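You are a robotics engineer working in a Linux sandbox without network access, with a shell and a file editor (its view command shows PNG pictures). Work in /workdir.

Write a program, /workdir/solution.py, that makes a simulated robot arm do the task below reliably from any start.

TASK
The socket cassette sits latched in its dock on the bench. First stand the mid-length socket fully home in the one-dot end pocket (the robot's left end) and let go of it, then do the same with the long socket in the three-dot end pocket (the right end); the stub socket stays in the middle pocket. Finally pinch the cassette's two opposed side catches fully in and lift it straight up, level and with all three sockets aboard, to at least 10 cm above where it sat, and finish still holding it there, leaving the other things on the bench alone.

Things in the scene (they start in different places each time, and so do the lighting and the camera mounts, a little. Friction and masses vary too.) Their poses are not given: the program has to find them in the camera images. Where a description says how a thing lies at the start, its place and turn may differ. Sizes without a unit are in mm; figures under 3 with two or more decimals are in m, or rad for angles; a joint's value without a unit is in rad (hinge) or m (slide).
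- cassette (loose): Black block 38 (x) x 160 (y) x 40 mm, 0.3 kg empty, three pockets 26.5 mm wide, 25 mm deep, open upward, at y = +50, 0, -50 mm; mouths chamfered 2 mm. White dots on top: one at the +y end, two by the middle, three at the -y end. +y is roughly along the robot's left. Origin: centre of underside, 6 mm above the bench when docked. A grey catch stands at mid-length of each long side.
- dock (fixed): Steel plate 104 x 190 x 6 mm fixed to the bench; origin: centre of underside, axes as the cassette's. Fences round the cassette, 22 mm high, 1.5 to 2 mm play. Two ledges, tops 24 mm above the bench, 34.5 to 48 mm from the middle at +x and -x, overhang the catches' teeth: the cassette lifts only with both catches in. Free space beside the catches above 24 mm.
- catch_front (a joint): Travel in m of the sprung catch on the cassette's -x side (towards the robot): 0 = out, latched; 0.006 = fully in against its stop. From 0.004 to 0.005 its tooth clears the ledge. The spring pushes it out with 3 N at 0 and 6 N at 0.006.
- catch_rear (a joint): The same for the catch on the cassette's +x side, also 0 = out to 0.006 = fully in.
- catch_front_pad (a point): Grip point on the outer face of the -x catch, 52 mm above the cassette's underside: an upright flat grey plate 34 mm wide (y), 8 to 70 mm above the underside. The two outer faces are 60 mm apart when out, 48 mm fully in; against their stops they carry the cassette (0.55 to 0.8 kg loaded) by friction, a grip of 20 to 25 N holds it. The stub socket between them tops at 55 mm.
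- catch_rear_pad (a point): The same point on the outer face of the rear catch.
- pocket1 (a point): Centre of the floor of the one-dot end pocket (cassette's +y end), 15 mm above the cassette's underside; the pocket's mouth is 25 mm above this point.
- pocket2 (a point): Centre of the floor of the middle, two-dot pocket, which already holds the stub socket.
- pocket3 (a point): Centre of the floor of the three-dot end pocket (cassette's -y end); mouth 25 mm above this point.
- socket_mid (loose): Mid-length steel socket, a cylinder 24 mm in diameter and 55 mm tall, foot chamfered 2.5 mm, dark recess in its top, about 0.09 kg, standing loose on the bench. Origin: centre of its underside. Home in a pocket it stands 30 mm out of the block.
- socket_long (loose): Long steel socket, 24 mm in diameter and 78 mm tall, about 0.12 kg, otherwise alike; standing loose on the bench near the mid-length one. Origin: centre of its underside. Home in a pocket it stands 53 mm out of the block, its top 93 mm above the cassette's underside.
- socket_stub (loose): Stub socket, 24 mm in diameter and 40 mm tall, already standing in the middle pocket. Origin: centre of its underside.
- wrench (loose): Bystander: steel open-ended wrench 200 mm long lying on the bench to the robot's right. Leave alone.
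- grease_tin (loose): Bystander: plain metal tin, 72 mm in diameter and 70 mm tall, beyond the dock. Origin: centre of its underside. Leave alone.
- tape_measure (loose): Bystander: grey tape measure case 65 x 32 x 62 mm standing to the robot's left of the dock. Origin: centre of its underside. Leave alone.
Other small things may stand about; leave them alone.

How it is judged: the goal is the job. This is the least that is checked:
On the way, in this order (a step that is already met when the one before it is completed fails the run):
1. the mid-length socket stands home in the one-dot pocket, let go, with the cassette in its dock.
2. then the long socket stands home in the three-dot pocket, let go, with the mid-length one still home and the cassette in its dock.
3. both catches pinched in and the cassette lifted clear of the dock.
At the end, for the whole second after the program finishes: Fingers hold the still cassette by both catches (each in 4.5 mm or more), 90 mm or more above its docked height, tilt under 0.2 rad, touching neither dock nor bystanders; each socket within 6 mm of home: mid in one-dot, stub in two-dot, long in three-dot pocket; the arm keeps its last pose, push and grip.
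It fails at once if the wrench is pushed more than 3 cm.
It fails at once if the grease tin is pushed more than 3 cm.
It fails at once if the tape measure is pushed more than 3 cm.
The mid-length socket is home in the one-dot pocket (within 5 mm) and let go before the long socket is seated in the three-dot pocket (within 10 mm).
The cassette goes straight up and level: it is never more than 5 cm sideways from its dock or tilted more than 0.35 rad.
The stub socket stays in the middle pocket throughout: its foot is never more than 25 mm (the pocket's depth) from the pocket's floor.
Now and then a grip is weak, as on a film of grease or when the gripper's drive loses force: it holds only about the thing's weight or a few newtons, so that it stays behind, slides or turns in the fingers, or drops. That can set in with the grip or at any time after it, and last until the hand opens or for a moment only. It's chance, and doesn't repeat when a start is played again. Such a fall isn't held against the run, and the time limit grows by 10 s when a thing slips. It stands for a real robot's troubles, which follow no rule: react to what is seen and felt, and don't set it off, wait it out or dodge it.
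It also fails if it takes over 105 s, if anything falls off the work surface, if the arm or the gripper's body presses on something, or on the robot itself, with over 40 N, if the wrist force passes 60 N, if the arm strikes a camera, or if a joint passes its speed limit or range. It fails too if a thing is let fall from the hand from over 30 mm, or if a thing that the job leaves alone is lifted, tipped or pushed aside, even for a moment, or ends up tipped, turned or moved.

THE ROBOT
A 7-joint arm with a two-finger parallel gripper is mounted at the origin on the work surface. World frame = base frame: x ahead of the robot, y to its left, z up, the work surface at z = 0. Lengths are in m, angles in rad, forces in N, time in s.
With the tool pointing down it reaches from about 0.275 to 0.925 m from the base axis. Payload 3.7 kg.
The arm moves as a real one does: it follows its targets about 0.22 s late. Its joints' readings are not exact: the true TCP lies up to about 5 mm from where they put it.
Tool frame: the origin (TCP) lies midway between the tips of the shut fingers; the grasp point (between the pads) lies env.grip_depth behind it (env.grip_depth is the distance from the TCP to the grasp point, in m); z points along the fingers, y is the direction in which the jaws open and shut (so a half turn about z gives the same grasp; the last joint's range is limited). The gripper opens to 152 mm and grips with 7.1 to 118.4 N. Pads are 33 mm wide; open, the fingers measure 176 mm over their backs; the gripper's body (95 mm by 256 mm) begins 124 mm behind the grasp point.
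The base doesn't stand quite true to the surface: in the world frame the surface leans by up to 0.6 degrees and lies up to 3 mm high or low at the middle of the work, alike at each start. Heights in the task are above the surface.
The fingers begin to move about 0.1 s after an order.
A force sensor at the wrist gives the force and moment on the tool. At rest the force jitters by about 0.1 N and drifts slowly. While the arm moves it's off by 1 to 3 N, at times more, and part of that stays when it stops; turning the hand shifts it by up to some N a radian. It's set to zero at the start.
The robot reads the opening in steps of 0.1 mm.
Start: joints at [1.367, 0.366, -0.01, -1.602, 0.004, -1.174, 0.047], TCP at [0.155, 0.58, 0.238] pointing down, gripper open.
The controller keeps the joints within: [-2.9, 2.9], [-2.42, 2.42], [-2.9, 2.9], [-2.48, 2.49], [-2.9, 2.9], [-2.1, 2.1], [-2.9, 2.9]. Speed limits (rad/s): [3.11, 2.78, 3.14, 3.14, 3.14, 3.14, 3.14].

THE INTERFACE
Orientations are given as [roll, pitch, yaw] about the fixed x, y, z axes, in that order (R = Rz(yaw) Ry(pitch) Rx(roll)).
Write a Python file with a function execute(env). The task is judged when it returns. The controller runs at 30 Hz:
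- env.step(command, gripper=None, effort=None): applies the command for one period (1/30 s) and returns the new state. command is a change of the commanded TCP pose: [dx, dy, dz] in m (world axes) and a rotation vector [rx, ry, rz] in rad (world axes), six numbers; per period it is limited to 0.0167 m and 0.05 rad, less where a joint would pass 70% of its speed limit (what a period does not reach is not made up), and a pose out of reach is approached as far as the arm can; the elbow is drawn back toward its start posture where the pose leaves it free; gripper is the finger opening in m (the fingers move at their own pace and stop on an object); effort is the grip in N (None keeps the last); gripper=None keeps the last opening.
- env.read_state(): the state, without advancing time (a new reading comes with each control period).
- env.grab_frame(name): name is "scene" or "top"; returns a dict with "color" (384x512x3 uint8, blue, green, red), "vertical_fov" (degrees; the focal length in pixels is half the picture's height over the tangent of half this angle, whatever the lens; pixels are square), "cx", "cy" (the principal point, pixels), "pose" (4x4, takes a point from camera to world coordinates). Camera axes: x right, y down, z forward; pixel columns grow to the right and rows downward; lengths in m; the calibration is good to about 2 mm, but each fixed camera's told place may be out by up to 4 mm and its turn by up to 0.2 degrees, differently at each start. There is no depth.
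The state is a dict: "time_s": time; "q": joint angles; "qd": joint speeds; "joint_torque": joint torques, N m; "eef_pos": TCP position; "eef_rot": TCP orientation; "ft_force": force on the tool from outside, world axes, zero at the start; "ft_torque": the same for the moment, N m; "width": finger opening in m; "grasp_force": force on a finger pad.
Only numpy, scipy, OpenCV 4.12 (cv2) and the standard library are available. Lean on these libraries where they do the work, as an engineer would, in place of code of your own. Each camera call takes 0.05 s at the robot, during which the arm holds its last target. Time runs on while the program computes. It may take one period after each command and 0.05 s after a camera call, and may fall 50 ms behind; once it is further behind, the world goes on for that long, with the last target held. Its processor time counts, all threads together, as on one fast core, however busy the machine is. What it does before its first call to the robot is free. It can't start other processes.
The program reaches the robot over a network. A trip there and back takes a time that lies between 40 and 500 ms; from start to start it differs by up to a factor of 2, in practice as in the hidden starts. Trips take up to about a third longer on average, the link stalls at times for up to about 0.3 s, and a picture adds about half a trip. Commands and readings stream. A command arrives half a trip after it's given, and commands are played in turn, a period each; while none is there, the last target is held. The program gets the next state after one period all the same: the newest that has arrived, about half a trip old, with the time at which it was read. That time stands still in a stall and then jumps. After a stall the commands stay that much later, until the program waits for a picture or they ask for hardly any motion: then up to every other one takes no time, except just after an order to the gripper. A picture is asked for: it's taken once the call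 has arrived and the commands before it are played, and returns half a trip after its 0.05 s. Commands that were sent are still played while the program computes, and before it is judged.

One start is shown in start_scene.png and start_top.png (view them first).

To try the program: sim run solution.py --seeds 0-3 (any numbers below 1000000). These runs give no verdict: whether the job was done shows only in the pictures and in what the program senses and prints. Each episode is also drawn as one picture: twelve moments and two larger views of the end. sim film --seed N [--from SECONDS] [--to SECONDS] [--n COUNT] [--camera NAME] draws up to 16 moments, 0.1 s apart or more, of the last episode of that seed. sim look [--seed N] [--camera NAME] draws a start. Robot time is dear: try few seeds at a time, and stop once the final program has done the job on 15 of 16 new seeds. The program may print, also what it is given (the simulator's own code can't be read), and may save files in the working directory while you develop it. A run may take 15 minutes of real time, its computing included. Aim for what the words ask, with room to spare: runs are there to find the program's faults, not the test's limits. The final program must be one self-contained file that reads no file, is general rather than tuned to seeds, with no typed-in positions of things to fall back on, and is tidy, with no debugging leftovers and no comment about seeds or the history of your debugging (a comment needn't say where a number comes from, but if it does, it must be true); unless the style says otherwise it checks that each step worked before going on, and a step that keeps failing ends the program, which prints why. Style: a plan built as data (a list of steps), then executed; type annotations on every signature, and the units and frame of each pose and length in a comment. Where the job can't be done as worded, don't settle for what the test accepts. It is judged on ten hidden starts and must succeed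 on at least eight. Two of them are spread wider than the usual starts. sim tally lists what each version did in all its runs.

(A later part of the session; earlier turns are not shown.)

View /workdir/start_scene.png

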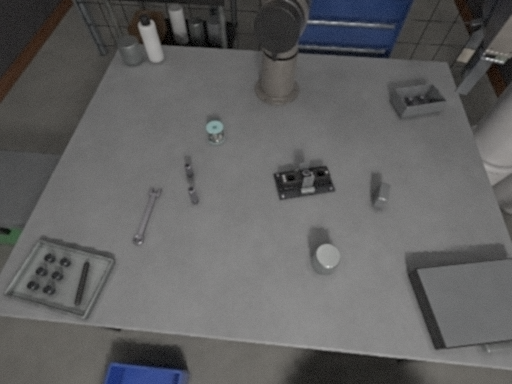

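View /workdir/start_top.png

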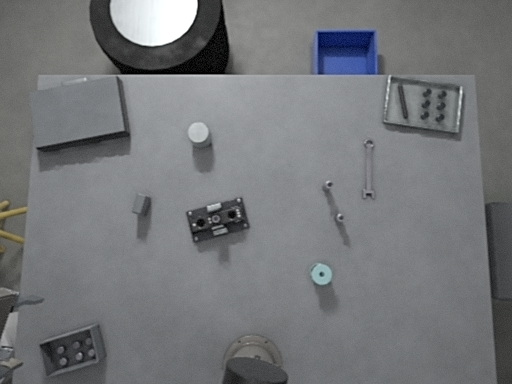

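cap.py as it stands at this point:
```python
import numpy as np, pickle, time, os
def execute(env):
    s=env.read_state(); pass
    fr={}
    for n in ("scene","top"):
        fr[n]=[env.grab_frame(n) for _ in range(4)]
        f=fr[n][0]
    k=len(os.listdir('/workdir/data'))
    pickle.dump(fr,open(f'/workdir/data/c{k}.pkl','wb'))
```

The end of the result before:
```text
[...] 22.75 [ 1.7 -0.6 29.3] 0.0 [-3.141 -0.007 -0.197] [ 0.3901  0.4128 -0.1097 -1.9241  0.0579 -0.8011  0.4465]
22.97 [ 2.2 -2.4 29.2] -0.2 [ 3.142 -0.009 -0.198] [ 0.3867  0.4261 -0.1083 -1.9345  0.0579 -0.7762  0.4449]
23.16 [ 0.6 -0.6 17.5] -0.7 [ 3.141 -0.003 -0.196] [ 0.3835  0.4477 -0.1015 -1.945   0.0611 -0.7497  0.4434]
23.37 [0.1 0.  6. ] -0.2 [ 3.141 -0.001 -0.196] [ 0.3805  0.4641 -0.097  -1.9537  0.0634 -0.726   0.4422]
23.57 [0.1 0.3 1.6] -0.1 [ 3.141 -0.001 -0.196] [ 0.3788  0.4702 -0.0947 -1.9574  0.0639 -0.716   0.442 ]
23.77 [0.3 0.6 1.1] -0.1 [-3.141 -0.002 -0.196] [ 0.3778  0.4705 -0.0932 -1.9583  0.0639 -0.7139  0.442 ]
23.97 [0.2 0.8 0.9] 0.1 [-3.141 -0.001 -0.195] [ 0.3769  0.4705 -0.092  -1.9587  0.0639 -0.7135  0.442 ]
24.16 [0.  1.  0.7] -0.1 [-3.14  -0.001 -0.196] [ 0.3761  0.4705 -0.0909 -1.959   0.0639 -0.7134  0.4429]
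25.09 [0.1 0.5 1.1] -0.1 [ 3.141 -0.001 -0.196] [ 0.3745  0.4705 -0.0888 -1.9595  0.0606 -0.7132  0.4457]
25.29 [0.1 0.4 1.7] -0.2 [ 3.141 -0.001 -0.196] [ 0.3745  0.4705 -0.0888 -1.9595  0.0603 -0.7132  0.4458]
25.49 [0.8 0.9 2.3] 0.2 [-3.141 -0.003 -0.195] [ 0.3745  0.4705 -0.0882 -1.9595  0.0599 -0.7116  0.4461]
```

```bash
cd /workdir; cat > part_vision.py <<'E'
"""Load two sockets into a docked cassette, then pinch its catches and lift it.

Units: m, rad, N, s. Poses are in the world (robot base) frame unless a comment names the
cassette frame (origin at its centre, x across the catches, y towards the one-dot end).
Heights are above the bench. The hand's yaw is that of the tool's x axis; the jaws move at
right angles to it.
"""
from __future__ import annotations

from collections import deque
from dataclasses import dataclass, field
from functools import partial
from typing import Any, Callable

import cv2
import numpy as np
from scipy import ndimage
from scipy.optimize import least_squares
from scipy.spatial.transform import Rotation
from scipy.special import ndtr

Array = np.ndarray
cv2.setNumThreads(1)


@dataclass(frozen=True)
class Socket:
    name: str
    length: float    # m
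    pocket_y: float  # m, cassette frame: centre of the pocket it belongs in


MID = Socket("mid-length socket", 0.055, 0.050)
LONG = Socket("long socket", 0.078, -0.050)

# The things (m).
SOCKET_RADIUS, RECESS_RADIUS, POCKET_RADIUS = 0.012, 0.0058, 0.01325
BLOCK_WIDTH, CATCHES_IN = 0.038, 0.048
DOCK_HALF = np.array([0.052, 0.095])                # cassette frame
DOCK_PLAY = 0.00175                                 # each way
POCKET_FLOOR, BLOCK_TOP, STUB_TOP = 0.021, 0.046, 0.061  # heights while docked
END_DOTS = ((0.0, 0.071), (-0.0095, -0.071), (0.0, -0.071), (0.0095, -0.071))  # cassette frame
TIN_RADIUS, TIN_HEIGHT = 0.036, 0.070

# The part of the bench that is searched (m): its centre and half size.
AREA_CENTRE, AREA_HALF = np.array([0.53, 0.0]), (0.34, 0.56)
REACH = (0.275, 0.925)                              # m from the base axis
BLUR = 0.0023                                       # m, picture blur at the bench


class StepFailed(Exception):
    """A step did not have the effect it should have."""


# ----------------------------------------------------------------------------- vision

def turn(yaw: float) -> Array:
    """Planar rotation matrix."""
    return np.array([[np.cos(yaw), -np.sin(yaw)], [np.sin(yaw), np.cos(yaw)]])


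def grid(half: tuple[float, float], pitch: float) -> Array:
    """Points (rows along x, columns along y, 2) in m, centred on zero."""
    axes = [np.arange(-round(h / pitch), round(h / pitch) + 1) * pitch for h in half]
    return np.stack(np.meshgrid(*axes, indexing="ij"), axis=-1)


def disc(points: Array, radius: float, centre: tuple[float, float] = (0.0, 0.0)) -> Array:
    """A disc as the cameras blur it: 1 inside, 0 outside (lengths in m)."""
    return ndtr((radius - np.linalg.norm(points - centre, axis=-1)) / BLUR)


class View:
    """Averaged pictures from one camera, sampled on level planes of the world."""

    def __init__(self, frames: list[dict[str, Any]], shift: Array) -> None:
        first = frames[0]
        self.colour = np.mean([f["color"] for f in frames], axis=0, dtype=np.float32)
        self.grey = self.colour.mean(axis=2)
        focal = self.grey.shape[0] / 2 / np.tan(np.radians(first["vertical_fov"]) / 2)
        lens = np.array([[focal, 0, first["cx"]], [0, focal, first["cy"]], [0, 0, 1]])
        self.matrix = lens @ np.linalg.inv(first["pose"])[:3]  # world (m) to pixels
        self.eye = np.array(first["pose"])[:3, 3]              # m, world
        self.shift = shift  # m, world xy: how far this camera sees things displaced

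    def pixels(self, xy: Array, z: float | Array) -> Array:
        """Column and row of the world points xy (..., 2) at height z (m)."""
        m = self.matrix
        p = (xy + self.shift) @ m[:, :2].T + np.multiply.outer(z, m[:, 2]) + m[:, 3]
        return p[..., :2] / p[..., 2:]

    def sample(self, xy: Array, z: float | Array) -> Array:
        """Brightness at the world points xy (..., 2) at height z (m)."""
        p = self.pixels(xy, z)
        return ndimage.map_coordinates(self.grey, [p[..., 1], p[..., 0]], order=1, mode="nearest")

    def plan_view(self, centre: Array, half: tuple[float, float], pitch: float, z: float,
                  yaw: float = 0.0, colour: bool = False) -> Array:
        """The picture at grid(half, pitch), turned by yaw and moved to centre, at height z (m)."""
        n = np.round(np.array(half) / pitch).astype(int)
        steps = turn(yaw) * pitch
        to_world = np.zeros((4, 3))
        to_world[:2, :2] = steps[:, ::-1]
        to_world[:, 2] = [*(centre + self.shift - steps @ n), z, 1.0]
        return cv2.warpPerspective(
            self.colour if colour else self.grey, self.matrix @ to_world,
            (2 * n[1] + 1, 2 * n[0] + 1), flags=cv2.INTER_LINEAR | cv2.WARP_INVERSE_MAP,
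            borderMode=cv2.BORDER_REPLICATE)


def match(picture: Array, template: Array, contrast: float) -> Array:
    """Correlation with a centred template, played down where the picture varies by less
    than `contrast` grey levels."""
    kernel = (template - template.mean()) / (template.std() * template.size)
    size = template.shape[::-1]
    level = picture - picture.mean()
    variance = cv2.blur(level * level, size) - cv2.blur(level, size) ** 2
    return cv2.filter2D(level, -1, kernel) / np.sqrt(np.maximum(variance, 0) + contrast ** 2)


def fit_pattern(view: View, points: Array, layers: list[Array], z: float,
                start: Array) -> tuple[Array, float]:
    """Slide a flat pattern at height z (m) until some mix of its layers explains the picture.

    `points` (m) are in the pattern's frame. `start` and the result are its world (x, y) or
    (x, y, yaw); the share of the picture's variance that is explained comes with the result.
    """
    basis = np.linalg.qr(np.stack(layers, axis=1))[0]

    def misfit(pose: Array) -> Array:
        local = points @ turn(pose[2]).T if len(pose) == 3 else points
        seen = view.sample(pose[:2] + local, z).astype(float)
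        seen -= seen.mean()
        seen /= np.linalg.norm(seen) + 1e-6
        return seen - basis @ (basis.T @ seen)

    scale = np.array([0.001, 0.001, 0.015])[:len(start)]
    fit = least_squares(lambda d: misfit(start + (d - 1) * scale), np.ones(len(start)),
                        diff_step=0.05, xtol=1e-3, max_nfev=25)
    return start + (fit.x - 1) * scale, 1 - 2 * fit.cost


def cassette_layers(points: Array) -> tuple[Array, Array]:
    """The end dots and the empty end pockets at points (m, cassette frame)."""
    dots = sum(disc(points, 0.003, dot) for dot in END_DOTS)
    pockets = sum(disc(points, POCKET_RADIUS, (0.0, s.pocket_y)) for s in (MID, LONG))
    return dots, pockets


def socket_top(points: Array) -> Array:
    """A socket's top from above, a bright ring round a dark recess, at points (m)."""
    return disc(points, SOCKET_RADIUS) - 1.6 * disc(points, RECESS_RADIUS)


def search_cassette(view: View) -> Array:
    """Rough world (x, y, yaw) of the empty cassette."""
    pitch, half = 0.0025, (0.4, 0.5)
    points = grid((0.018, 0.08), pitch)
    dots, pockets = cassette_layers(points)
    template = 1.8 * dots - 0.4 * pockets + 0.6 * socket_top(points)
    cells = grid(half, pitch)
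    found = []
    for yaw in np.radians(np.arange(-72, 73, 4)):
        score = match(view.plan_view(AREA_CENTRE, half, pitch, BLOCK_TOP, yaw), template, 10.0)
        best = np.unravel_index(score.argmax(), score.shape)
        found.append((score[best], *(AREA_CENTRE + turn(yaw) @ cells[best]), yaw))
    return np.array(max(found)[1:])


def fit_cassette(view: View, rough: Array) -> tuple[Array, float]:
    """World (x, y, yaw) of the empty cassette from its two ends, and the fit's quality."""
    points = grid((0.016, 0.079), 0.0012).reshape(-1, 2)
    points = points[np.abs(points[:, 1]) > 0.032]
    dots, pockets = cassette_layers(points)
    left = (points[:, 1] > 0).astype(float)
    pitch = 0.001
    around = view.plan_view(rough[:2], (0.035, 0.1), pitch, BLOCK_TOP, rough[2])
    whole = cassette_layers(grid((0.016, 0.079), pitch))
    score = match(around, 1.8 * whole[0] - 0.4 * whole[1], 5.0)
    cells = grid((0.035, 0.1), pitch)
    score[np.abs(cells).max(axis=-1) > 0.016] = -1
    start = rough + [*turn(rough[2]) @ cells.reshape(-1, 2)[score.argmax()], 0.0]
    return fit_pattern(view, points, [dots * left, dots * (1 - left), pockets, left, 1 - left],
                       BLOCK_TOP, start)


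def fit_socket_top(view: View, rough: Array, z: float) -> Array:
    """World xy (m) of a socket's top at height z, allowing for one-sided light and shadow."""
    points = grid((0.017, 0.017), 0.001).reshape(-1, 2)
    points = points[np.linalg.norm(points, axis=1) < 0.017]
    recess, body = disc(points, RECESS_RADIUS), disc(points, SOCKET_RADIUS)
    angle = np.arctan2(points[:, 1], points[:, 0])
    waves = [np.ones(len(points))] + [f(k * angle) for k in (1, 2) for f in (np.cos, np.sin)]
    layers = [recess] + [part * wave for part in (body - recess, 1 - body) for wave in waves]
    xy = fit_pattern(view, points, layers, z, rough)[0]
    return xy if np.linalg.norm(xy - rough) < 0.005 else rough


def socket_scores(views: dict[str, View], centre: Array, half: tuple[float, float],
                  pitch: float, z: float) -> Array:
    """Per grid cell, how well both cameras agree on an upright socket's top at height z (m)."""
    points = grid((0.015, 0.015), pitch)
    top = views["top"].plan_view(centre, half, pitch, z)
    ring = match(np.minimum(top, 1.35 * np.median(top)), socket_top(points), 8.0)
    small = grid((0.010, 0.010), pitch)
    spot = match(views["scene"].plan_view(centre, half, pitch, z),
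                 -disc(small, RECESS_RADIUS), 4.0)
    slack = 2 * round(0.003 / pitch) + 1
    colour = views["top"].plan_view(centre, half, pitch, z, colour=True)
    colour = cv2.blur(colour, points.shape[:2])
    tint = np.ptp(colour, axis=2) / (colour.max(axis=2) + 1)
    agreement = np.sqrt(np.maximum(ring, 0) * np.maximum(ndimage.maximum_filter(spot, slack), 0))
    return agreement * (tint < 0.2)


def find_standing(views: dict[str, View], socket: Socket, cassette: Array) -> tuple[Array, float]:
    """World xy (m) of the likeliest place where `socket` stands on the bench, and its score."""
    pitch = 0.0015
    cells = AREA_CENTRE + grid(AREA_HALF, pitch)
    score = socket_scores(views, AREA_CENTRE, AREA_HALF, pitch, socket.length)
    on_dock = (np.abs((cells - cassette[:2]) @ turn(cassette[2])) < DOCK_HALF).all(axis=-1)
    radius = np.linalg.norm(cells, axis=-1)
    score[on_dock | (radius < REACH[0]) | (radius > REACH[1])] = 0
    best = np.unravel_index(score.argmax(), score.shape)
    DBG.append((score, cells))
    fits = [fit_socket_top(view, cells[best], socket.length) for view in views.values()]
    DBG.append(fits)
    return np.mean(fits, axis=0), float(score[best])
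DBG=[]
E
cat > t1.py <<'E'
from part_vision import *
import pickle,time,glob,sys
np.set_printoptions(precision=3,suppress=True,linewidth=200)
for fn in sorted(glob.glob('data/c*.pkl')):
    fr=pickle.load(open(fn,'rb'));t=time.process_time()
    V={n:View(fr[n][:2],np.zeros(2)) for n in('top','scene')}
    r=search_cassette(V['top']);t1=time.process_time()-t;F={n:fit_cassette(v,r) for n,v in V.items()}
    C=np.mean([f[0] for f in F.values()],0)
    for n in V:V[n].shift=F[n][0][:2]-C[:2]
    print(fn,C,((F['scene'][0]-F['top'][0])*1e3).round(1),np.array([f[1] for f in F.values()]),end=' ')
    for s in(MID,LONG):
        xy,sc=find_standing(V,s,C);S,cells=DBG[-2];f=DBG[-1];S=S*(np.linalg.norm(cells-xy,axis=-1)>.02)
        print('|',xy,round(sc,2),'2nd',S.max().round(2),cells.reshape(-1,2)[S.argmax()].round(2),((f[1]-f[0])*1e3).round(1),end='')
    print(' t',round(t1,2),round(time.process_time()-t,2))
E
python3 t1.py
```

```text
data/c0.pkl [ 0.554  0.096 -0.44 ] [-0.4 -0.4  1.6] [0.909 0.919] | [ 0.608 -0.193] 0.63 2nd 0.44 [ 0.41 -0.24] [ 0.6 -1.9]| [ 0.41  -0.236] 0.68 2nd 0.48 [ 0.31 -0.2 ] [-0.8 -1.9] t 0.59 1.45
data/c1.pkl [0.597 0.216 0.404] [ 7.4 -4.  -0.4] [0.947 0.925] | [ 0.558 -0.158] 0.65 2nd 0.63 [ 0.29 -0.21] [-0.5  0.5]| [ 0.575 -0.34 ] 0.5 2nd 0.46 [ 0.31 -0.2 ] [-2.   0.8] t 0.63 1.46
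data/c10.pkl [ 0.527  0.182 -0.428] [ 4.5 -4.1  1.5] [0.892 0.915] | [ 0.377 -0.313] 0.68 2nd 0.53 [ 0.28 -0.21] [-3.6 -1.2]| [ 0.511 -0.264] 0.71 2nd 0.49 [ 0.4 -0.3] [-2.  -0.3] t 0.63 1.4
data/c11.pkl [ 0.582  0.079 -0.32 ] [ 5.3  1.2 -7.8] [0.939 0.927] | [ 0.523 -0.104] 0.6 2nd 0.49 [ 0.28 -0.21] [-2.3 -2. ]| [ 0.663 -0.068] 0.57 2nd 0.51 [ 0.54 -0.1 ] [ 0.1 -1.1] t 0.64 1.43
data/c2.pkl [ 0.524  0.199 -0.196] [ 1.1 -1.3 -2.8] [0.897 0.915] | [ 0.661 -0.229] 0.57 2nd 0.53 [ 0.29 -0.21] [ 0.7 -1.2]| [ 0.522 -0.172] 0.64 2nd 0.47 [ 0.67 -0.23] [-2.5 -2. ] t 0.88 1.93
data/c3.pkl [ 0.566 -0.02  -0.37 ] [-5.2  1.1 -3.4] [0.912 0.906] | [ 0.675 -0.115] 0.63 2nd 0.55 [ 0.28 -0.21] [ 0.2 -0.5]| [ 0.404 -0.274] 0.72 2nd 0.47 [ 0.31 -0.2 ] [-2.  -0.4] t 0.86 1.87
data/c4.pkl [ 0.594  0.211 -0.384] [-1.7  1.1  0.4] [0.907 0.918] | [ 0.406 -0.137] 0.58 2nd 0.43 [ 0.54 -0.07] [-3.5 -2.9]| [ 0.535 -0.067] 0.61 2nd 0.43 [ 0.43 -0.13] [-2.1 -1.4] t 0.67 1.48
data/c5.pkl [0.573 0.138 0.073] [ 1.5  2.  -2.6] [0.909 0.891] | [ 0.41  -0.128] 0.61 2nd 0.39 [ 0.57 -0.3 ] [-2.8  1.7]| [ 0.583 -0.173] 0.58 2nd 0.49 [ 0.31 -0.2 ] [-1.8  1.1] t 0.69 1.54
data/c6.pkl [ 0.552  0.194 -0.115] [ 0.4 -1.  -5.6] [0.927 0.932] | [ 0.548 -0.157] 0.68 2nd 0.5 [ 0.78 -0.43] [-1.8 -1.2]| [ 0.538 -0.084] 0.68 2nd 0.44 [ 0.31 -0.2 ] [-1.  -1.2] t 0.64 1.46
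data/c7.pkl [ 0.486  0.141 -0.251] [ 0.3  2.8 -7.9] [0.917 0.924] | [ 0.381 -0.277] 0.67 2nd 0.43 [ 0.78 -0.43] [-4.7 -0.8]| [ 0.625 -0.279] 0.62 2nd 0.46 [ 0.31 -0.2 ] [-2.8 -0.5] t 0.65 1.5
data/c8.pkl [0.577 0.156 0.256] [ 7.6 -0.2 -5.9] [0.916 0.91 ] | [ 0.58  -0.343] 0.68 2nd 0.55 [ 0.29 -0.21] [-3.6  0.2]| [ 0.607 -0.148] 0.7 2nd 0.53 [ 0.31 -0.2 ] [-2.6  0.5] t 0.67 1.48
data/c9.pkl [0.49  0.176 0.248] [-4.9 -1.1  0.3] [0.93  0.908] | [ 0.579 -0.16 ] 0.7 2nd 0.51 [ 0.29 -0.21] [-1.   0.5]| [ 0.473 -0.232] 0.73 2nd 0.48 [ 0.59 -0.16] [-1.6 -0.2] t 0.68 1.55
```

```bash
cd /workdir; sed -i 's/range(4)/range(2)/' cap.py; sed -i 's/k=len(os.listdir(.*/k=int(time.time()*1000)%10**8/' cap.py; sim run cap.py --seeds 12-27 | grep -c ran
cat > t2.py <<'E'
from part_vision import *
import pickle,time,glob,sys
np.set_printoptions(precision=2,suppress=True,linewidth=200)
tiles=[];ims=[]
for fn in sorted(glob.glob('data/c*.pkl')):
    fr=pickle.load(open(fn,'rb'))
    if len(fn)>13: ims.append(fr['top'][0]['color'][60:340,60:460])
    V={n:View(fr[n][:2],np.zeros(2)) for n in('top','scene')}
    r=search_cassette(V['top']);F={n:fit_cassette(v,r) for n,v in V.items()}
    C=np.mean([f[0] for f in F.values()],0)
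    for n in V:V[n].shift=F[n][0][:2]-C[:2]
    print(fn,C,[round(f[1],2) for f in F.values()],'stub',[(fit_socket_top(v,C[:2],STUB_TOP)-C[:2])*1e3 for v in V.values()])
    for s in(MID,LONG):
        find_standing(V,s,C);S,cells=DBG[-2];S=S.copy()
        for k in range(2):
            xy=cells.reshape(-1,2)[S.argmax()];sc=S.max();S[np.linalg.norm(cells-xy,axis=-1)<.02]=0
            o=[]
            for v in V.values():
                p=fit_socket_top(v,xy,s.length);a=np.arange(12)*np.pi/6;d=np.c_[np.cos(a),np.sin(a)]
                c=v.sample(p+d*.002,s.length).mean();ring=v.sample(p+d*.0095,s.length);out=v.sample(p+d*.016,s.length)
                o+=[ring.min()/c,np.median(ring)/c,np.median(np.abs(ring-out))/np.median(out)]
            print('    ',k,xy,round(sc,2),np.array(o))
cv2.imwrite('z.png',np.vstack([np.hstack(ims[i*4:i*4+4]) for i in range(4)]))
E
python3 t2.py
```

View /workdir/z.png

```text
16
data/c0.pkl [ 0.55  0.1  -0.44] [np.float64(0.91), np.float64(0.92)] stub [array([ 0.27, -0.94]), array([-1.36,  0.37])]
     0 [ 0.61 -0.19] 0.63 [1.96 2.55 0.24 1.33 1.62 0.07]
     1 [ 0.41 -0.24] 0.44 [2.29 2.85 0.27 0.94 1.   0.13]
     0 [ 0.41 -0.24] 0.68 [2.34 2.86 0.27 1.24 1.61 0.15]
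     1 [ 0.31 -0.2 ] 0.48 [0.96 1.01 0.23 0.98 1.23 0.07]
data/c1.pkl [0.6  0.22 0.4 ] [np.float64(0.95), np.float64(0.92)] stub [array([-0.54, -0.12]), array([0.48, 1.74])]
     0 [ 0.56 -0.16] 0.65 [1.5  1.65 0.24 1.67 1.75 0.17]
     1 [ 0.29 -0.21] 0.63 [3.69 3.86 0.06 1.57 1.63 0.09]
     0 [ 0.58 -0.34] 0.5 [1.18 1.41 0.26 1.5  1.57 0.19]
     1 [ 0.31 -0.2 ] 0.46 [0.94 1.01 0.14 1.59 1.64 0.09]
data/c10.pkl [ 0.53  0.18 -0.43] [np.float64(0.89), np.float64(0.91)] stub [array([-0.96, -1.02]), array([-1.29,  0.8 ])]
     0 [ 0.38 -0.31] 0.68 [2.57 2.77 0.17 1.74 1.85 0.09]
     1 [ 0.28 -0.21] 0.53 [2.6  2.9  0.06 1.01 1.31 0.07]
     0 [ 0.51 -0.26] 0.71 [2.35 2.57 0.19 1.96 2.09 0.11]
     1 [ 0.4 -0.3] 0.49 [0.94 1.04 0.04 0.89 1.33 0.12]
data/c11.pkl [ 0.58  0.08 -0.32] [np.float64(0.94), np.float64(0.93)] stub [array([-0.57, -0.69]), array([-1.03, -0.24])]
     0 [ 0.52 -0.1 ] 0.6 [1.62 1.83 0.16 1.4  1.61 0.13]
     1 [ 0.28 -0.21] 0.49 [2.56 3.02 0.07 1.3  1.34 0.1 ]
     0 [ 0.66 -0.07] 0.57 [1.57 1.74 0.16 1.23 1.58 0.12]
     1 [ 0.54 -0.1 ] 0.51 [0.99 1.03 0.02 0.88 1.32 0.13]
data/c15575362.pkl [0.63 0.2  0.32] [np.float64(0.94), np.float64(0.93)] stub [array([-0.61, -0.31]), array([ 0.56, -0.05])]
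     0 [ 0.55 -0.26] 0.7 [2.09 2.31 0.25 1.48 1.6  0.12]
     1 [ 0.29 -0.21] 0.54 [2.87 3.18 0.07 1.31 1.34 0.09]
     0 [ 0.52 -0.12] 0.64 [2.18 2.47 0.14 1.48 1.7  0.11]
     1 [ 0.56 -0.26] 0.47 [1.01 1.06 0.05 1.48 1.61 0.11]
data/c15575639.pkl [ 0.46  0.21 -0.42] [np.float64(0.95), np.float64(0.93)] stub [array([-0.59, -0.44]), array([-0.59,  0.77])]
     0 [ 0.48 -0.19] 0.75 [2.11 2.27 0.3  1.98 2.08 0.14]
     1 [ 0.78 -0.43] 0.42 [0.81 0.99 0.36 0.91 1.48 0.08]
     0 [ 0.63 -0.28] 0.67 [1.42 1.66 0.34 2.26 2.57 0.18]
     1 [ 0.31 -0.2 ] 0.43 [0.92 1.   0.19 0.92 1.25 0.05]
data/c15575874.pkl [ 0.5   0.08 -0.29] [np.float64(0.9), np.float64(0.92)] stub [array([-0.32,  0.28]), array([-0.72,  0.91])]
     0 [ 0.53 -0.14] 0.69 [2.26 2.46 0.18 1.46 1.5  0.08]
     1 [ 0.78 -0.42] 0.44 [0.64 0.9  0.83 0.76 1.49 0.08]
     0 [ 0.45 -0.2 ] 0.7 [2.67 2.94 0.13 1.79 1.92 0.1 ]
     1 [ 0.31 -0.2 ] 0.42 [0.82 1.01 0.09 1.33 1.37 0.08]
data/c15575899.pkl [ 0.49  0.16 -0.22] [np.float64(0.94), np.float64(0.93)] stub [array([-0.06, -0.21]), array([-1.08,  0.26])]
     0 [ 0.66 -0.27] 0.67 [1.44 1.61 0.23 1.81 2.13 0.21]
     1 [ 0.29 -0.21] 0.5 [2.48 2.75 0.07 1.44 1.48 0.11]
     0 [ 0.42 -0.14] 0.7 [1.72 1.99 0.22 1.73 1.8  0.13]
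     1 [ 0.66 -0.26] 0.45 [1.44 1.6  0.22 0.55 1.23 0.04]
data/c15582050.pkl [ 0.57  0.15 -0.14] [np.float64(0.93), np.float64(0.91)] stub [array([ 0.03, -0.21]), array([-0.86, -0.12])]
     0 [ 0.66 -0.28] 0.6 [1.58 1.84 0.26 2.16 2.5  0.21]
     1 [ 0.78 -0.43] 0.42 [0.78 0.99 0.43 0.89 1.56 0.03]
     0 [ 0.47 -0.13] 0.62 [2.84 3.29 0.12 1.56 1.76 0.13]
     1 [ 0.31 -0.2 ] 0.48 [0.95 1.01 0.16 1.39 1.43 0.09]
data/c15583300.pkl [ 0.49  0.02 -0.38] [np.float64(0.91), np.float64(0.91)] stub [array([-0.64, -0.33]), array([-0.98,  1.2 ])]
     0 [ 0.43 -0.12] 0.64 [1.81 2.02 0.2  1.29 1.42 0.14]
     1 [ 0.58 -0.34] 0.47 [1.94 2.96 0.16 1.01 1.08 0.02]
     0 [ 0.69 -0.15] 0.64 [1.44 1.7  0.26 1.43 1.61 0.13]
     1 [ 0.31 -0.21] 0.47 [0.95 1.01 0.23 0.91 1.22 0.06]
data/c15583415.pkl [ 0.6  -0.04 -0.12] [np.float64(0.89), np.float64(0.92)] stub [array([-0.41,  0.71]), array([ 0.  , -0.48])]
     0 [ 0.49 -0.16] 0.62 [1.89 2.14 0.13 2.01 2.32 0.1 ]
     1 [ 0.28 -0.21] 0.51 [2.08 2.24 0.09 1.29 1.33 0.09]
     0 [ 0.59 -0.17] 0.57 [1.77 2.08 0.2  1.91 2.4  0.08]
     1 [ 0.31 -0.2 ] 0.49 [0.94 1.01 0.21 0.96 1.21 0.05]
data/c15583715.pkl [ 0.61  0.15 -0.4 ] [np.float64(0.94), np.float64(0.94)] stub [array([-0.36, -1.52]), array([-1.12, -0.29])]
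     0 [ 0.46 -0.29] 0.66 [1.96 2.62 0.32 1.43 1.49 0.1 ]
     1 [ 0.77 -0.52] 0.41 [0.95 1.01 0.08 0.9  1.67 0.07]
     0 [ 0.51 -0.22] 0.59 [1.93 2.59 0.25 1.31 1.62 0.08]
     1 [ 0.48 -0.28] 0.46 [0.94 1.05 0.04 0.7  1.1  0.12]
data/c15589549.pkl [0.49 0.2  0.02] [np.float64(0.9), np.float64(0.92)] stub [array([-0.1 , -0.26]), array([0., 0.])]
     0 [ 0.57 -0.2 ] 0.64 [1.97 2.19 0.3  1.57 1.86 0.15]
     1 [ 0.29 -0.21] 0.49 [2.26 2.47 0.07 0.94 1.2  0.05]
     0 [ 0.46 -0.31] 0.61 [1.54 1.82 0.15 0.89 1.55 0.08]
     1 [ 0.31 -0.2 ] 0.47 [0.97 1.01 0.17 0.9  1.17 0.04]
data/c15590560.pkl [ 0.51  0.09 -0.37] [np.float64(0.93), np.float64(0.92)] stub [array([ 0.01, -0.77]), array([-1.74,  0.52])]
     0 [ 0.64 -0.3 ] 0.57 [1.84 2.12 0.22 1.36 1.77 0.18]
     1 [ 0.29 -0.21] 0.52 [2.15 2.48 0.06 1.32 1.37 0.1 ]
     0 [ 0.46 -0.21] 0.62 [1.87 2.02 0.16 1.94 2.14 0.17]
     1 [ 0.65 -0.29] 0.48 [0.95 1.02 0.04 0.87 1.18 0.14]
data/c15590604.pkl [ 0.55  0.24 -0.36] [np.float64(0.89), np.float64(0.93)] stub [array([-0.9 , -1.32]), array([-2.42, -0.3 ])]
     0 [ 0.61 -0.15] 0.72 [1.95 2.19 0.34 1.48 1.87 0.11]
     1 [ 0.53 -0.27] 0.41 [2.01 2.38 0.24 0.95 1.13 0.05]
     0 [ 0.52 -0.26] 0.68 [2.05 2.36 0.25 1.54 1.96 0.14]
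     1 [ 0.61 -0.15] 0.57 [1.96 2.19 0.34 0.87 1.12 0.14]
data/c15590933.pkl [0.59 0.02 0.13] [np.float64(0.91), np.float64(0.94)] stub [array([-0.41, -0.41]), array([-0.32, -0.82])]
     0 [ 0.52 -0.35] 0.73 [2.01 2.23 0.31 1.44 1.66 0.12]
     1 [ 0.77 -0.43] 0.45 [1.05 1.19 0.33 0.94 1.05 0.04]
     0 [ 0.64 -0.22] 0.72 [1.79 2.24 0.21 1.43 1.67 0.14]
     1 [ 0.3 -0.2] 0.47 [0.92 1.   0.19 1.39 1.44 0.08]
data/c15596348.pkl [0.59 0.03 0.  ] [np.float64(0.93), np.float64(0.92)] stub [array([-0.07, -0.09]), array([-0.88, -0.72])]
     0 [ 0.52 -0.16] 0.73 [2.01 2.37 0.32 1.63 2.07 0.05]
     1 [ 0.42 -0.21] 0.51 [2.75 3.16 0.29 0.99 1.08 0.04]
     0 [ 0.41 -0.21] 0.73 [2.77 3.16 0.31 1.67 1.92 0.06]
     1 [ 0.52 -0.15] 0.62 [2.02 2.35 0.32 0.91 1.05 0.11]
data/c15597141.pkl [0.51 0.01 0.19] [np.float64(0.91), np.float64(0.9)] stub [array([-0.59, -0.03]), array([-1.42, -1.65])]
     0 [ 0.54 -0.22] 0.66 [1.65 1.85 0.24 1.44 1.64 0.12]
     1 [ 0.29 -0.21] 0.53 [2.03 2.32 0.07 1.27 1.28 0.08]
     0 [ 0.53 -0.28] 0.68 [1.65 1.87 0.25 1.56 1.68 0.13]
     1 [ 0.56 -0.21] 0.49 [0.97 1.04 0.02 1.44 1.67 0.11]
data/c15597215.pkl [ 0.47  0.06 -0.16] [np.float64(0.91), np.float64(0.9)] stub [array([-0.51, -0.49]), array([-1.5 , -0.44])]
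     0 [ 0.62 -0.21] 0.71 [2.47 2.7  0.27 1.57 1.9  0.05]
     1 [ 0.54 -0.12] 0.44 [2.45 3.02 0.26 0.95 1.   0.04]
     0 [ 0.54 -0.11] 0.72 [2.49 3.   0.26 1.6  1.97 0.06]
     1 [ 0.61 -0.2 ] 0.53 [2.5  2.69 0.27 0.82 1.06 0.11]
data/c15597924.pkl [ 0.47  0.08 -0.12] [np.float64(0.91), np.float64(0.91)] stub [array([0.03, 0.3 ]), array([-1.7 ,  0.84])]
     0 [ 0.5  -0.12] 0.71 [1.79 1.93 0.39 1.58 1.65 0.14]
     1 [ 0.78 -0.43] 0.42 [0.85 0.97 0.28 1.04 1.47 0.09]
     0 [ 0.55 -0.17] 0.68 [1.79 1.96 0.18 1.84 1.92 0.18]
     1 [ 0.52 -0.12] 0.49 [0.95 1.02 0.03 0.94 1.33 0.12]
data/c2.pkl [ 0.52  0.2  -0.2 ] [np.float64(0.9), np.float64(0.91)] stub [array([-0.64, -0.06]), array([-0.92,  0.25])]
     0 [ 0.66 -0.23] 0.57 [1.63 1.86 0.17 1.76 1.95 0.17]
     1 [ 0.29 -0.21] 0.53 [3.17 3.5  0.06 0.95 1.19 0.06]
     0 [ 0.52 -0.17] 0.64 [2.16 2.62 0.19 1.53 1.65 0.14]
     1 [ 0.67 -0.23] 0.47 [1.   1.04 0.02 1.83 2.03 0.16]
data/c3.pkl [ 0.57 -0.02 -0.37] [np.float64(0.91), np.float64(0.91)] stub [array([-0.93, -0.09]), array([-0.95,  0.21])]
     0 [ 0.67 -0.12] 0.63 [2.1  2.55 0.22 1.91 2.2  0.17]
     1 [ 0.28 -0.21] 0.55 [2.93 3.26 0.07 1.3  1.35 0.08]
     0 [ 0.4  -0.27] 0.72 [3.23 3.59 0.15 2.04 2.29 0.09]
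     1 [ 0.31 -0.2 ] 0.47 [0.98 1.01 0.13 0.94 1.19 0.06]
data/c4.pkl [ 0.59  0.21 -0.38] [np.float64(0.91), np.float64(0.92)] stub [array([-1.8, -1.7]), array([-2.09, -0.09])]
     0 [ 0.41 -0.14] 0.58 [1.89 2.16 0.11 1.25 1.66 0.13]
     1 [ 0.54 -0.07] 0.43 [1.72 2.05 0.17 0.98 1.06 0.13]
     0 [ 0.54 -0.07] 0.61 [1.75 2.09 0.16 1.41 1.61 0.12]
     1 [ 0.43 -0.13] 0.43 [0.98 1.06 0.02 0.58 1.01 0.12]
data/c5.pkl [0.57 0.14 0.07] [np.float64(0.91), np.float64(0.89)] stub [array([-1.43, -0.84]), array([-1.53, -1.  ])]
     0 [ 0.41 -0.13] 0.61 [2.16 2.25 0.11 1.8  1.92 0.13]
     1 [ 0.57 -0.3 ] 0.39 [1.13 1.23 0.05 0.74 0.9  0.08]
     0 [ 0.58 -0.17] 0.58 [2.59 2.9  0.16 1.61 2.05 0.14]
     1 [ 0.31 -0.2 ] 0.49 [0.97 1.02 0.17 1.58 1.6  0.1 ]
data/c6.pkl [ 0.55  0.19 -0.12] [np.float64(0.93), np.float64(0.93)] stub [array([-0.45, -0.93]), array([-1.74, -1.18])]
     0 [ 0.55 -0.16] 0.68 [2.11 2.47 0.25 1.85 1.99 0.09]
     1 [ 0.78 -0.43] 0.5 [1.11 1.28 0.18 0.69 1.13 0.04]
     0 [ 0.54 -0.08] 0.68 [1.99 2.24 0.16 1.69 1.85 0.13]
     1 [ 0.31 -0.2 ] 0.44 [0.94 0.99 0.11 0.96 1.22 0.05]
data/c7.pkl [ 0.49  0.14 -0.25] [np.float64(0.92), np.float64(0.92)] stub [array([-1.18, -0.72]), array([-2.38,  0.39])]
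     0 [ 0.38 -0.28] 0.67 [2.28 2.54 0.26 1.71 1.89 0.15]
     1 [ 0.78 -0.43] 0.43 [0.99 1.17 0.08 0.96 1.38 0.13]
     0 [ 0.63 -0.28] 0.62 [2.51 2.78 0.15 1.72 1.91 0.14]
     1 [ 0.31 -0.2 ] 0.46 [0.96 1.02 0.21 0.89 1.14 0.05]
data/c8.pkl [0.58 0.16 0.26] [np.float64(0.92), np.float64(0.91)] stub [array([-0.81, -0.54]), array([-1.06, -0.94])]
     0 [ 0.58 -0.34] 0.68 [3.02 3.51 0.2  1.34 1.59 0.06]
     1 [ 0.29 -0.21] 0.55 [3.44 3.8  0.06 1.3  1.32 0.08]
     0 [ 0.61 -0.15] 0.7 [2.96 3.39 0.17 1.6  1.94 0.07]
     1 [ 0.31 -0.2 ] 0.53 [1.   1.02 0.23 0.96 1.21 0.03]
data/c9.pkl [0.49 0.18 0.25] [np.float64(0.93), np.float64(0.91)] stub [array([-0.33, -0.44]), array([-0.7 , -1.03])]
     0 [ 0.58 -0.16] 0.7 [2.51 2.78 0.3  1.7  1.82 0.11]
     1 [ 0.29 -0.21] 0.51 [2.48 2.85 0.07 0.97 1.2  0.07]
     0 [ 0.47 -0.23] 0.73 [2.94 3.19 0.17 1.61 1.68 0.1 ]
     1 [ 0.59 -0.16] 0.48 [0.98 1.03 0.02 0.59 1.08 0.08]
```

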